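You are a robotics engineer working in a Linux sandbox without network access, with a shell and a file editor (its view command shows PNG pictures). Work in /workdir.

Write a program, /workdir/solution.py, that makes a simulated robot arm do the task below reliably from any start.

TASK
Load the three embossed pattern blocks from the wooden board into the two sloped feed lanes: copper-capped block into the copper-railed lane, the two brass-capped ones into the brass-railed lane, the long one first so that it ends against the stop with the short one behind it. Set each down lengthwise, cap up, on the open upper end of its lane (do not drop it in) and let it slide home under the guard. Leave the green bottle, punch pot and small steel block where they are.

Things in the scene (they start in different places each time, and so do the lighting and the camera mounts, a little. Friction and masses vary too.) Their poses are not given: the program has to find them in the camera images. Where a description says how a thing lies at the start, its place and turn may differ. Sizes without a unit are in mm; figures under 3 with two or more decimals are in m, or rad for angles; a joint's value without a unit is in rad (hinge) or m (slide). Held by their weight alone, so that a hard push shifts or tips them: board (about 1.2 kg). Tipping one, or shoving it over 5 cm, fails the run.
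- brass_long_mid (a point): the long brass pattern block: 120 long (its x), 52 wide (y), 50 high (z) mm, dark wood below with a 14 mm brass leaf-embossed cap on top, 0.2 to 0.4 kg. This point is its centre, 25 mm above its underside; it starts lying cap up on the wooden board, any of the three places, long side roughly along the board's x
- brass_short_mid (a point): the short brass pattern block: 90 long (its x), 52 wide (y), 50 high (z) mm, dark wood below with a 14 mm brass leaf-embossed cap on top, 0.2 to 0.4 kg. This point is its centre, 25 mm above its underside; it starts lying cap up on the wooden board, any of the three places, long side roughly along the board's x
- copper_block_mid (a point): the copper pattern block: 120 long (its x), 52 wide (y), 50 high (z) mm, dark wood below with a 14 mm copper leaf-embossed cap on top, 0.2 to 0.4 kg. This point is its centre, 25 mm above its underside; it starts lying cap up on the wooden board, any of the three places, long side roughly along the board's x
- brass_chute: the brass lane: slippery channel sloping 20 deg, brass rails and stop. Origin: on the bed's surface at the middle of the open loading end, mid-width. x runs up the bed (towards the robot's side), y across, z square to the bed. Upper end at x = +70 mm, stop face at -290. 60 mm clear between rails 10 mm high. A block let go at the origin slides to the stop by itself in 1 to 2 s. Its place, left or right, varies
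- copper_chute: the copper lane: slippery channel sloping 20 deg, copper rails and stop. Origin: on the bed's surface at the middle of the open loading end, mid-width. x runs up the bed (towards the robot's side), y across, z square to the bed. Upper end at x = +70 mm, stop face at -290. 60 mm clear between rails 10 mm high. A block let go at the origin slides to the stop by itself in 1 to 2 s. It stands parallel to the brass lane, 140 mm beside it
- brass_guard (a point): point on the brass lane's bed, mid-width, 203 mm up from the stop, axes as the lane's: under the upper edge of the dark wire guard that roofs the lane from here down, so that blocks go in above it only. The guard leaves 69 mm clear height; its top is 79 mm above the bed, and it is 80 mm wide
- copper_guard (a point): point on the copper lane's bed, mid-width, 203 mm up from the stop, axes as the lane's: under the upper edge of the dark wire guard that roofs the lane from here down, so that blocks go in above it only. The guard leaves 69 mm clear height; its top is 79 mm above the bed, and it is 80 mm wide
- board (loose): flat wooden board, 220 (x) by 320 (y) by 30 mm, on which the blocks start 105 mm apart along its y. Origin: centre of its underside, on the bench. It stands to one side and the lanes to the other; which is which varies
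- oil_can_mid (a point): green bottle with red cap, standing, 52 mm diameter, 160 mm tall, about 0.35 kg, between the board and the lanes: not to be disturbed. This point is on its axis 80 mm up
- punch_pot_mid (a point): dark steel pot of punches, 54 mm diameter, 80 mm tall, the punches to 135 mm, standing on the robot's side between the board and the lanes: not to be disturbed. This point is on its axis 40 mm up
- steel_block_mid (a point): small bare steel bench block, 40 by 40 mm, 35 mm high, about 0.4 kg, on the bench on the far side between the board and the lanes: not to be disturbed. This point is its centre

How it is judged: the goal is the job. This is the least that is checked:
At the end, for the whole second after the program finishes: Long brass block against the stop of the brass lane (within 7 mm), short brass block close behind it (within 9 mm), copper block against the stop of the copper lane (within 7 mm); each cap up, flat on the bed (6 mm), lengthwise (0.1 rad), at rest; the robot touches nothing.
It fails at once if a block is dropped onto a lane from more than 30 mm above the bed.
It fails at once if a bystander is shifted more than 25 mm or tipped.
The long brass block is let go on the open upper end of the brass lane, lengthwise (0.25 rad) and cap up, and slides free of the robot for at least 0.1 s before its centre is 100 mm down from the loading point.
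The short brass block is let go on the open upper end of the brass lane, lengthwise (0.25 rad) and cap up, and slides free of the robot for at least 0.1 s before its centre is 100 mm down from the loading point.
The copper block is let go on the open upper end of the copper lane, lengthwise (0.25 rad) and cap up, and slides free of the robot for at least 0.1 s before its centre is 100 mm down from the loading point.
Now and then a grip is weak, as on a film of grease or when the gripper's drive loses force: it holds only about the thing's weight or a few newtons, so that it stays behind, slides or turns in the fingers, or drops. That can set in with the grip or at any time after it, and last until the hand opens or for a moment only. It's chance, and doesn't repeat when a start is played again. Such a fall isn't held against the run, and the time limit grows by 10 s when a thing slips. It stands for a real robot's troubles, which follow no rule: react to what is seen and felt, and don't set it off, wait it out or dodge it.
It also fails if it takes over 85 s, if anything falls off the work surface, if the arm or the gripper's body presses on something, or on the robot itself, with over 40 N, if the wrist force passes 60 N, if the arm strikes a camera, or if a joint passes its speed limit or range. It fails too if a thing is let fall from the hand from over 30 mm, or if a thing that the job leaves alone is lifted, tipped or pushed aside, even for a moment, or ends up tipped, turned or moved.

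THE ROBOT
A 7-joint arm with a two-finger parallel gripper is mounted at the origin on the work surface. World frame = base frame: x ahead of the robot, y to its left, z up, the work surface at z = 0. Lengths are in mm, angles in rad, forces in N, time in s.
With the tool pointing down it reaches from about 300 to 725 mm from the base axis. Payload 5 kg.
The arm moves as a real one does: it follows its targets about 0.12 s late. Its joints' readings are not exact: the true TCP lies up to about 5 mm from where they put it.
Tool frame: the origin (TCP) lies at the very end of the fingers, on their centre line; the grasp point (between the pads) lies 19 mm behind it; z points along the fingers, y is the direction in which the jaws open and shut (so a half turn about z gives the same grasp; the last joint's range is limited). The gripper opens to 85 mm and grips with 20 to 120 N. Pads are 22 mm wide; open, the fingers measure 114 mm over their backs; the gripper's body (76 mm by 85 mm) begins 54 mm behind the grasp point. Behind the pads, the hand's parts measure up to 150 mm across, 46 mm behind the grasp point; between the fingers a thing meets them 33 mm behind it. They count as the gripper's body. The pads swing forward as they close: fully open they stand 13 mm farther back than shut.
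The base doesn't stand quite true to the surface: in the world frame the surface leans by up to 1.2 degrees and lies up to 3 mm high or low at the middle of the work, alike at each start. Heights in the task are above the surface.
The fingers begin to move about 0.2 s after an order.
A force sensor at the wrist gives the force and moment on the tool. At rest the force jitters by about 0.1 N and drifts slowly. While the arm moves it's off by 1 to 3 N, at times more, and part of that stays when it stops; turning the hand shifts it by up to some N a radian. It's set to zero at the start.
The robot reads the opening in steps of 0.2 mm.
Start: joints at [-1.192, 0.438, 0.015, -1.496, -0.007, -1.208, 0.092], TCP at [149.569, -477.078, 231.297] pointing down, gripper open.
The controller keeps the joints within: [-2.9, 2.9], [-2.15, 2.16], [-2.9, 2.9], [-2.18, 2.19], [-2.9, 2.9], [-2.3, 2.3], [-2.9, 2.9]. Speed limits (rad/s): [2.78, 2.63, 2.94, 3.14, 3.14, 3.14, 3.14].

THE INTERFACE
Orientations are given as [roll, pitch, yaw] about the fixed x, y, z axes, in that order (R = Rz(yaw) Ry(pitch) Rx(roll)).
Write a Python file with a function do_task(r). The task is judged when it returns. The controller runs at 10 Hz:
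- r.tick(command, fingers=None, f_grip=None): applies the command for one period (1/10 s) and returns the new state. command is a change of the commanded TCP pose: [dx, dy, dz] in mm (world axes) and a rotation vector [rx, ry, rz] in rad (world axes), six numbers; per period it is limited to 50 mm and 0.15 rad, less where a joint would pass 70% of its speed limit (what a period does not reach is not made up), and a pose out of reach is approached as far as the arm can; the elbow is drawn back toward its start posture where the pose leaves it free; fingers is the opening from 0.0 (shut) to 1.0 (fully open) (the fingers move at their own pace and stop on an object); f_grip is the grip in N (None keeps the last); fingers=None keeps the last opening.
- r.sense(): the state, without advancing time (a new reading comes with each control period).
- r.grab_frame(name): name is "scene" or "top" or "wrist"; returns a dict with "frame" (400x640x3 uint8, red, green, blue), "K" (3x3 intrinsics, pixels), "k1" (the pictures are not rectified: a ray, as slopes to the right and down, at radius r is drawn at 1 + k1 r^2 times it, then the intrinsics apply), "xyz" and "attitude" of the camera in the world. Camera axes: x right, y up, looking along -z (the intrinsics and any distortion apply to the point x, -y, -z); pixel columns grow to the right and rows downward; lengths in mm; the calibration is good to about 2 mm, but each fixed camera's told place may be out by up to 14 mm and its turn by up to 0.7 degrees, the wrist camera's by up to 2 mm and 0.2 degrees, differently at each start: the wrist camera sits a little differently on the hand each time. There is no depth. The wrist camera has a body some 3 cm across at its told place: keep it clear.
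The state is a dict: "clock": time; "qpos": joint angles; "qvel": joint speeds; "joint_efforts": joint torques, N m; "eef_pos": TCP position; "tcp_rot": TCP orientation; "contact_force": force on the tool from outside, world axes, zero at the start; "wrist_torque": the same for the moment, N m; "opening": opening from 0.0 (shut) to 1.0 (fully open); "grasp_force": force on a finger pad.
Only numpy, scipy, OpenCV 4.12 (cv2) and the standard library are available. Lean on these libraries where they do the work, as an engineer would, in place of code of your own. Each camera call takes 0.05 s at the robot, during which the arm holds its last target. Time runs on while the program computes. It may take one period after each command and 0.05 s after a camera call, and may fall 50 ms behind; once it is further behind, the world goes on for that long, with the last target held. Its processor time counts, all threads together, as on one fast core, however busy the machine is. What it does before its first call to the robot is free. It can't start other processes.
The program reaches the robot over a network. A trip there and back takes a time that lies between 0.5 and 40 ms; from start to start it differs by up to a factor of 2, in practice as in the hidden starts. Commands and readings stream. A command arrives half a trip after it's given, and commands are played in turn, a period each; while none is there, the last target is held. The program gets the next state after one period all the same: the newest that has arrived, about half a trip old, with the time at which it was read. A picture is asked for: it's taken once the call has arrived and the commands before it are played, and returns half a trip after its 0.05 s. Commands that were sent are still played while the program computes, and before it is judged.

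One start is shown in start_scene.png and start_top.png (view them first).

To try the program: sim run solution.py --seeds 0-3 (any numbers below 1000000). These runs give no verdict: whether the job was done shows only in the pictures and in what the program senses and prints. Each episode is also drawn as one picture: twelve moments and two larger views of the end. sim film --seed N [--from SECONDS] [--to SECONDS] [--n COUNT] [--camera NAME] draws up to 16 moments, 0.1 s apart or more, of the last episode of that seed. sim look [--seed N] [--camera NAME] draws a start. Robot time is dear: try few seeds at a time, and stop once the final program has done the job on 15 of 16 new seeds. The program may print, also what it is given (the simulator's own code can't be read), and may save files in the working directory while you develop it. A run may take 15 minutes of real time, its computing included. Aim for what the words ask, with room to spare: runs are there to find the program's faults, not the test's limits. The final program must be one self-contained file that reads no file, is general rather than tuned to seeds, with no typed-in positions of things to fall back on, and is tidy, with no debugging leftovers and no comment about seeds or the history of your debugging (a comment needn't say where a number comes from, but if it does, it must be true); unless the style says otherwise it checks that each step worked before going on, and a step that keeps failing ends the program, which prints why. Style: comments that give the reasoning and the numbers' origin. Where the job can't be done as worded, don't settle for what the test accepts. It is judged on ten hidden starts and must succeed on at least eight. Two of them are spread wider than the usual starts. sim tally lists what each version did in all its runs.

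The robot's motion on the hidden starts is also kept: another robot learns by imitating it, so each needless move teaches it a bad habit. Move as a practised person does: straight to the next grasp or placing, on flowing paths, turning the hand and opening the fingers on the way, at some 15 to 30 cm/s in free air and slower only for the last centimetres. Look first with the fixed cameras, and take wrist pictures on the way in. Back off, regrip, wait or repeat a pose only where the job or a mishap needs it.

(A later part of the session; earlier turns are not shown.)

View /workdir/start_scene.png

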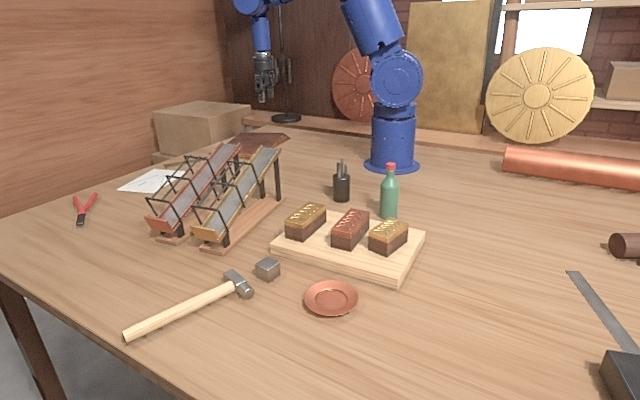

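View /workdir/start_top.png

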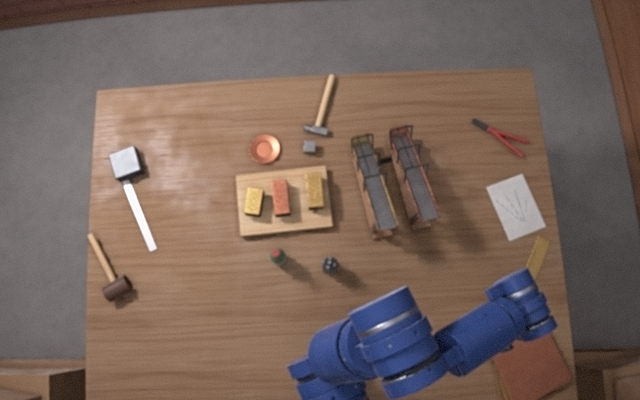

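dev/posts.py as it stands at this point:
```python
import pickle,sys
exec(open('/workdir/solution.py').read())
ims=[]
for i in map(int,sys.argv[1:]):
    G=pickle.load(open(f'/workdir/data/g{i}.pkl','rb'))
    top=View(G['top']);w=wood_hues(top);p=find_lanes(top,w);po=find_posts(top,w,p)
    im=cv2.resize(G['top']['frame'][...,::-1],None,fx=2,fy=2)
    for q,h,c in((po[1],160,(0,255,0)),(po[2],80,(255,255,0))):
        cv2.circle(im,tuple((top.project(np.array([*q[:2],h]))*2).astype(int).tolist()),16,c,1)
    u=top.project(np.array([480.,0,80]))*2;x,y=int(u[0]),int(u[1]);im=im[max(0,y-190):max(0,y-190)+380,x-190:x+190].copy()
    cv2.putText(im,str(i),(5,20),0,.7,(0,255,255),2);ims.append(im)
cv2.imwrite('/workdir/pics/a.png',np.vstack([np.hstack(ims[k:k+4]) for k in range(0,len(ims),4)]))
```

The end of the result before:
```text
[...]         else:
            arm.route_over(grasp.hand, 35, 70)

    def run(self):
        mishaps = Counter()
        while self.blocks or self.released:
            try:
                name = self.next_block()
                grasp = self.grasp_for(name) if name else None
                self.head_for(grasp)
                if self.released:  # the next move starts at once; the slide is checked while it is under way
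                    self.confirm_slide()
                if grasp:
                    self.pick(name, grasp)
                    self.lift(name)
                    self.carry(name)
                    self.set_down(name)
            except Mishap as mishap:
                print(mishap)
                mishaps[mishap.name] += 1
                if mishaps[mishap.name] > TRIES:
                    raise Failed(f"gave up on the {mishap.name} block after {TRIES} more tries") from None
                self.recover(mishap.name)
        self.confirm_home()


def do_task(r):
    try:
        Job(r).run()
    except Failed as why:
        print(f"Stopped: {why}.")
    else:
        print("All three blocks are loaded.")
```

```bash
cd /workdir && cat > dev/ends.py <<'E'
import sys,re,cv2,numpy as np
ims=[]
for p in re.findall(r'/workdir/pics/film\S+png',open(sys.argv[1]).read()):
    im=cv2.imread(p);h=im.shape[0];w=im[675:675+340,0:600];t=im[675+60:675+400,700:1100];x=np.hstack([w,t])
    cv2.putText(x,p.split('_')[-1][:-4],(520,30),0,1,(0,255,255),2);ims.append(x)
ims+=[ims[0]*0]*(len(ims)%2)
cv2.imwrite('/workdir/pics/a.png',np.vstack([np.hstack(ims[k:k+2]) for k in range(0,len(ims),2)]))
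E
sim run solution.py --seeds 100-107 > dev/f1.txt; grep -v drawn dev/f1.txt; python3 dev/ends.py dev/f1.txt
```

View /workdir/pics/a.png

```text
seed 100: ran (28.16 s, 0.17 s of it while the program computed)
  peaks (forces smoothed over 0.04 s; joint_speed as a share of its limit): {'wrist_N': 16.21, 'joint_speed': 0.36}
  printed:
    All three blocks are loaded.
seed 101: ran (29.69 s, 0.13 s of it while the program computed)
  peaks (forces smoothed over 0.04 s; joint_speed as a share of its limit): {'wrist_N': 9.94, 'joint_speed': 0.35}
  printed:
    All three blocks are loaded.
seed 102: ran (34.94 s, 0.07 s of it while the program computed)
  peaks (forces smoothed over 0.04 s; joint_speed as a share of its limit): {'wrist_N': 24.73, 'joint_speed': 0.25}
  printed:
    All three blocks are loaded.
seed 103: ran (33.22 s, 0.17 s of it while the program computed)
  peaks (forces smoothed over 0.04 s; joint_speed as a share of its limit): {'wrist_N': 14.38, 'joint_speed': 0.38}
  printed:
    All three blocks are loaded.
seed 104: ran (28.99 s, 0.12 s of it while the program computed)
  peaks (forces smoothed over 0.04 s; joint_speed as a share of its limit): {'wrist_N': 21.12, 'joint_speed': 0.41}
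  printed:
    All three blocks are loaded.
seed 105: ran (31.18 s, 0.24 s of it while the program computed)
  peaks (forces smoothed over 0.04 s; joint_speed as a share of its limit): {'wrist_N': 18.44, 'joint_speed': 0.27}
  printed:
    All three blocks are loaded.
seed 106: ran (39.87 s, 0.17 s of it while the program computed)
  peaks (forces smoothed over 0.04 s; joint_speed as a share of its limit): {'wrist_N': 8.31, 'joint_speed': 0.3}
  printed:
    long brass block: the grip was weak
    All three blocks are loaded.
seed 107: ran (28.31 s, 0.13 s of it while the program computed)
  peaks (forces smoothed over 0.04 s; joint_speed as a share of its limit): {'wrist_N': 35.49, 'joint_speed': 0.4}
  printed:
    All three blocks are loaded.
8 run
```

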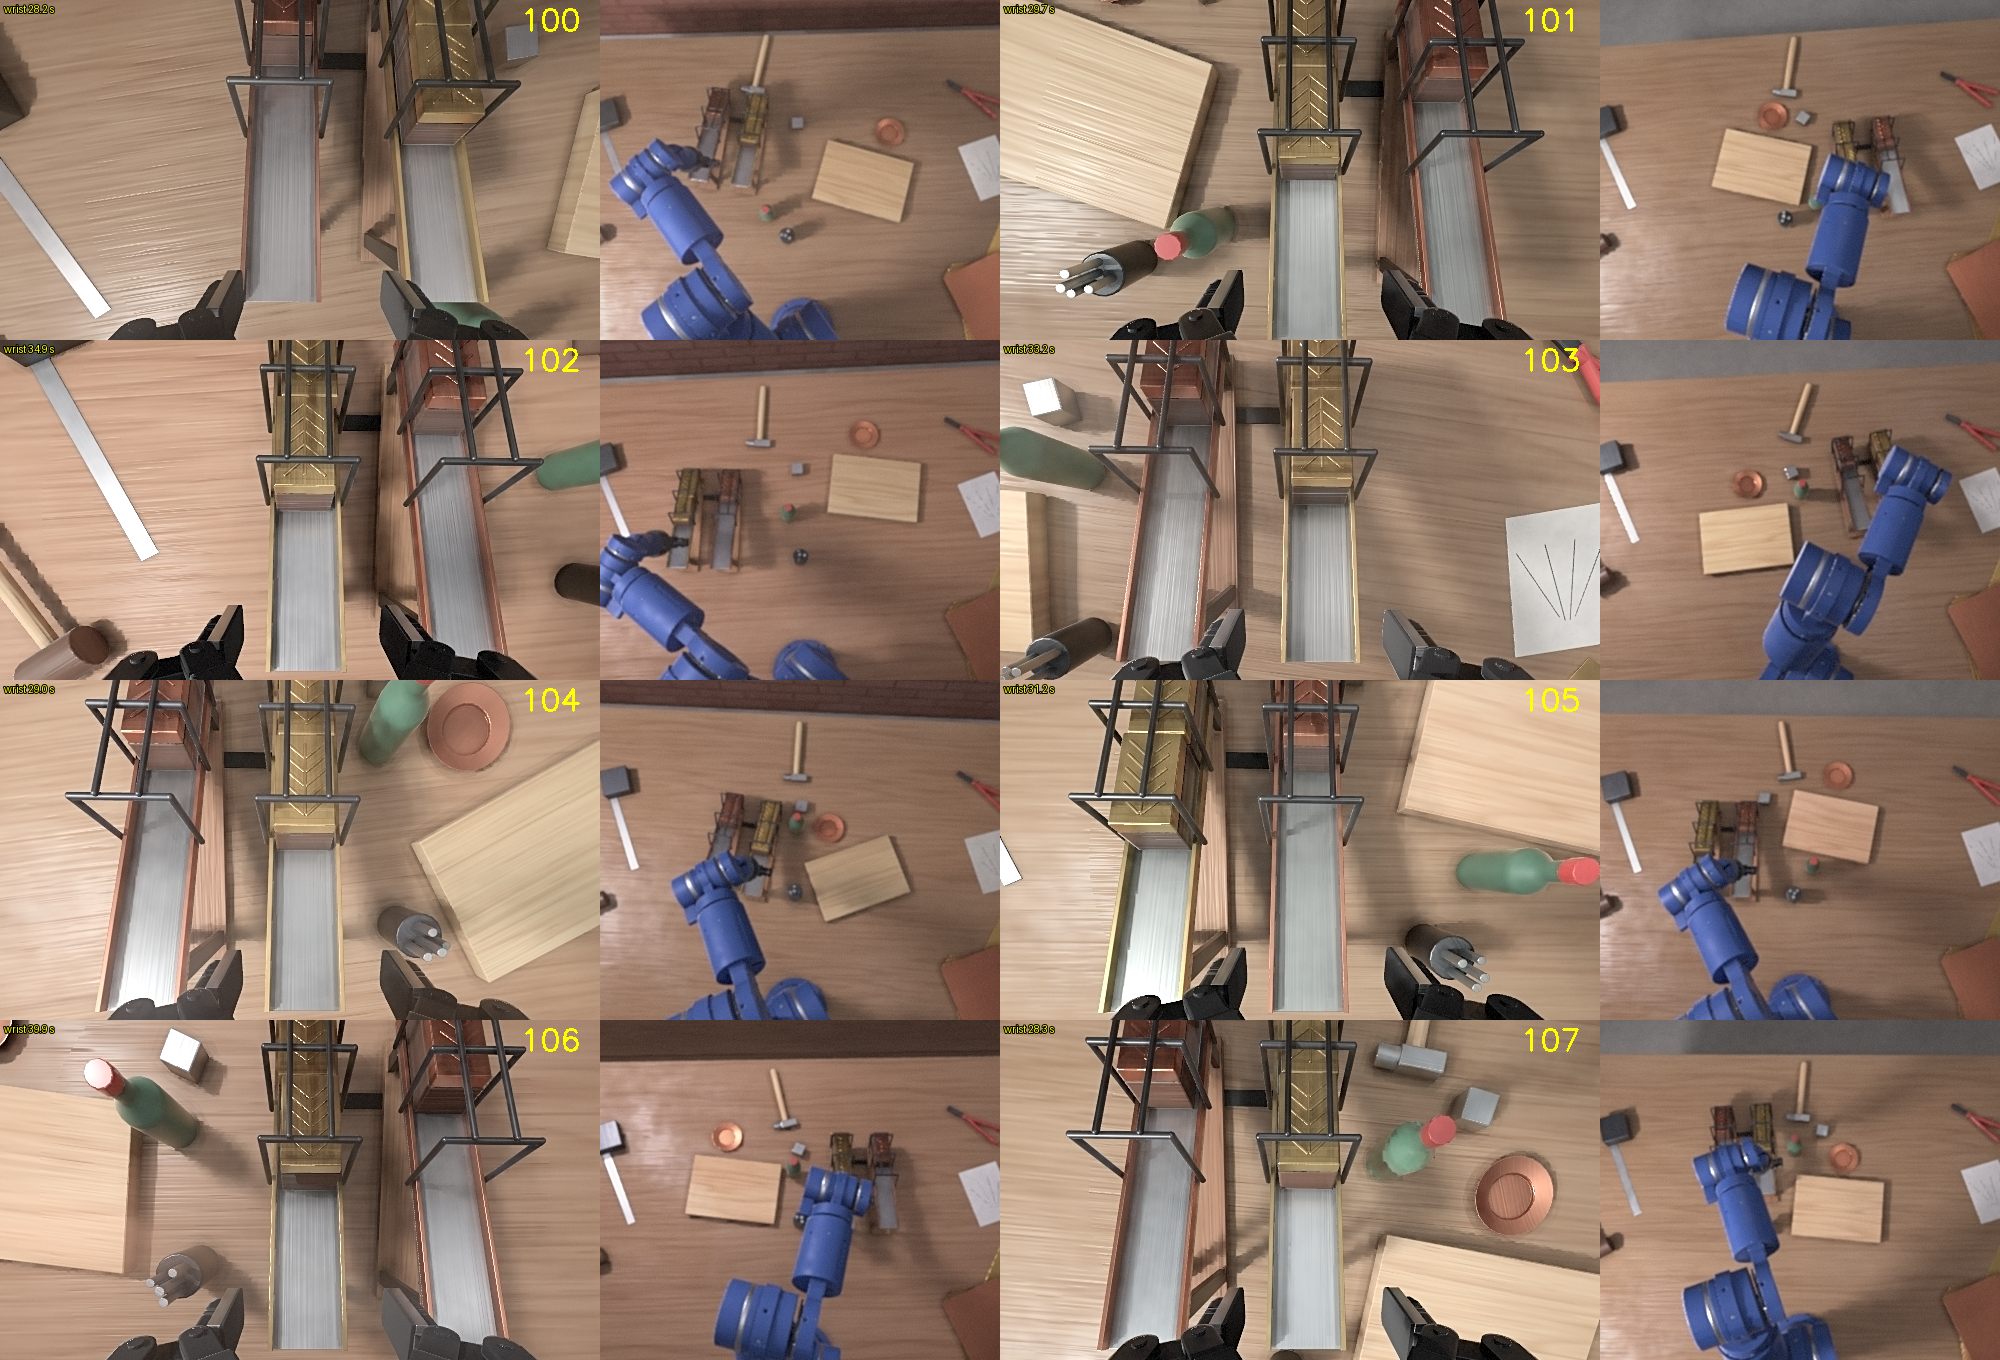

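```bash
cd /workdir && sim film --seed 106 --from 4.5 --to 20 --n 16 --camera wrist
```

View /workdir/pics/part_3_106.png

```text
picture: /workdir/pics/part_3_106.png
```

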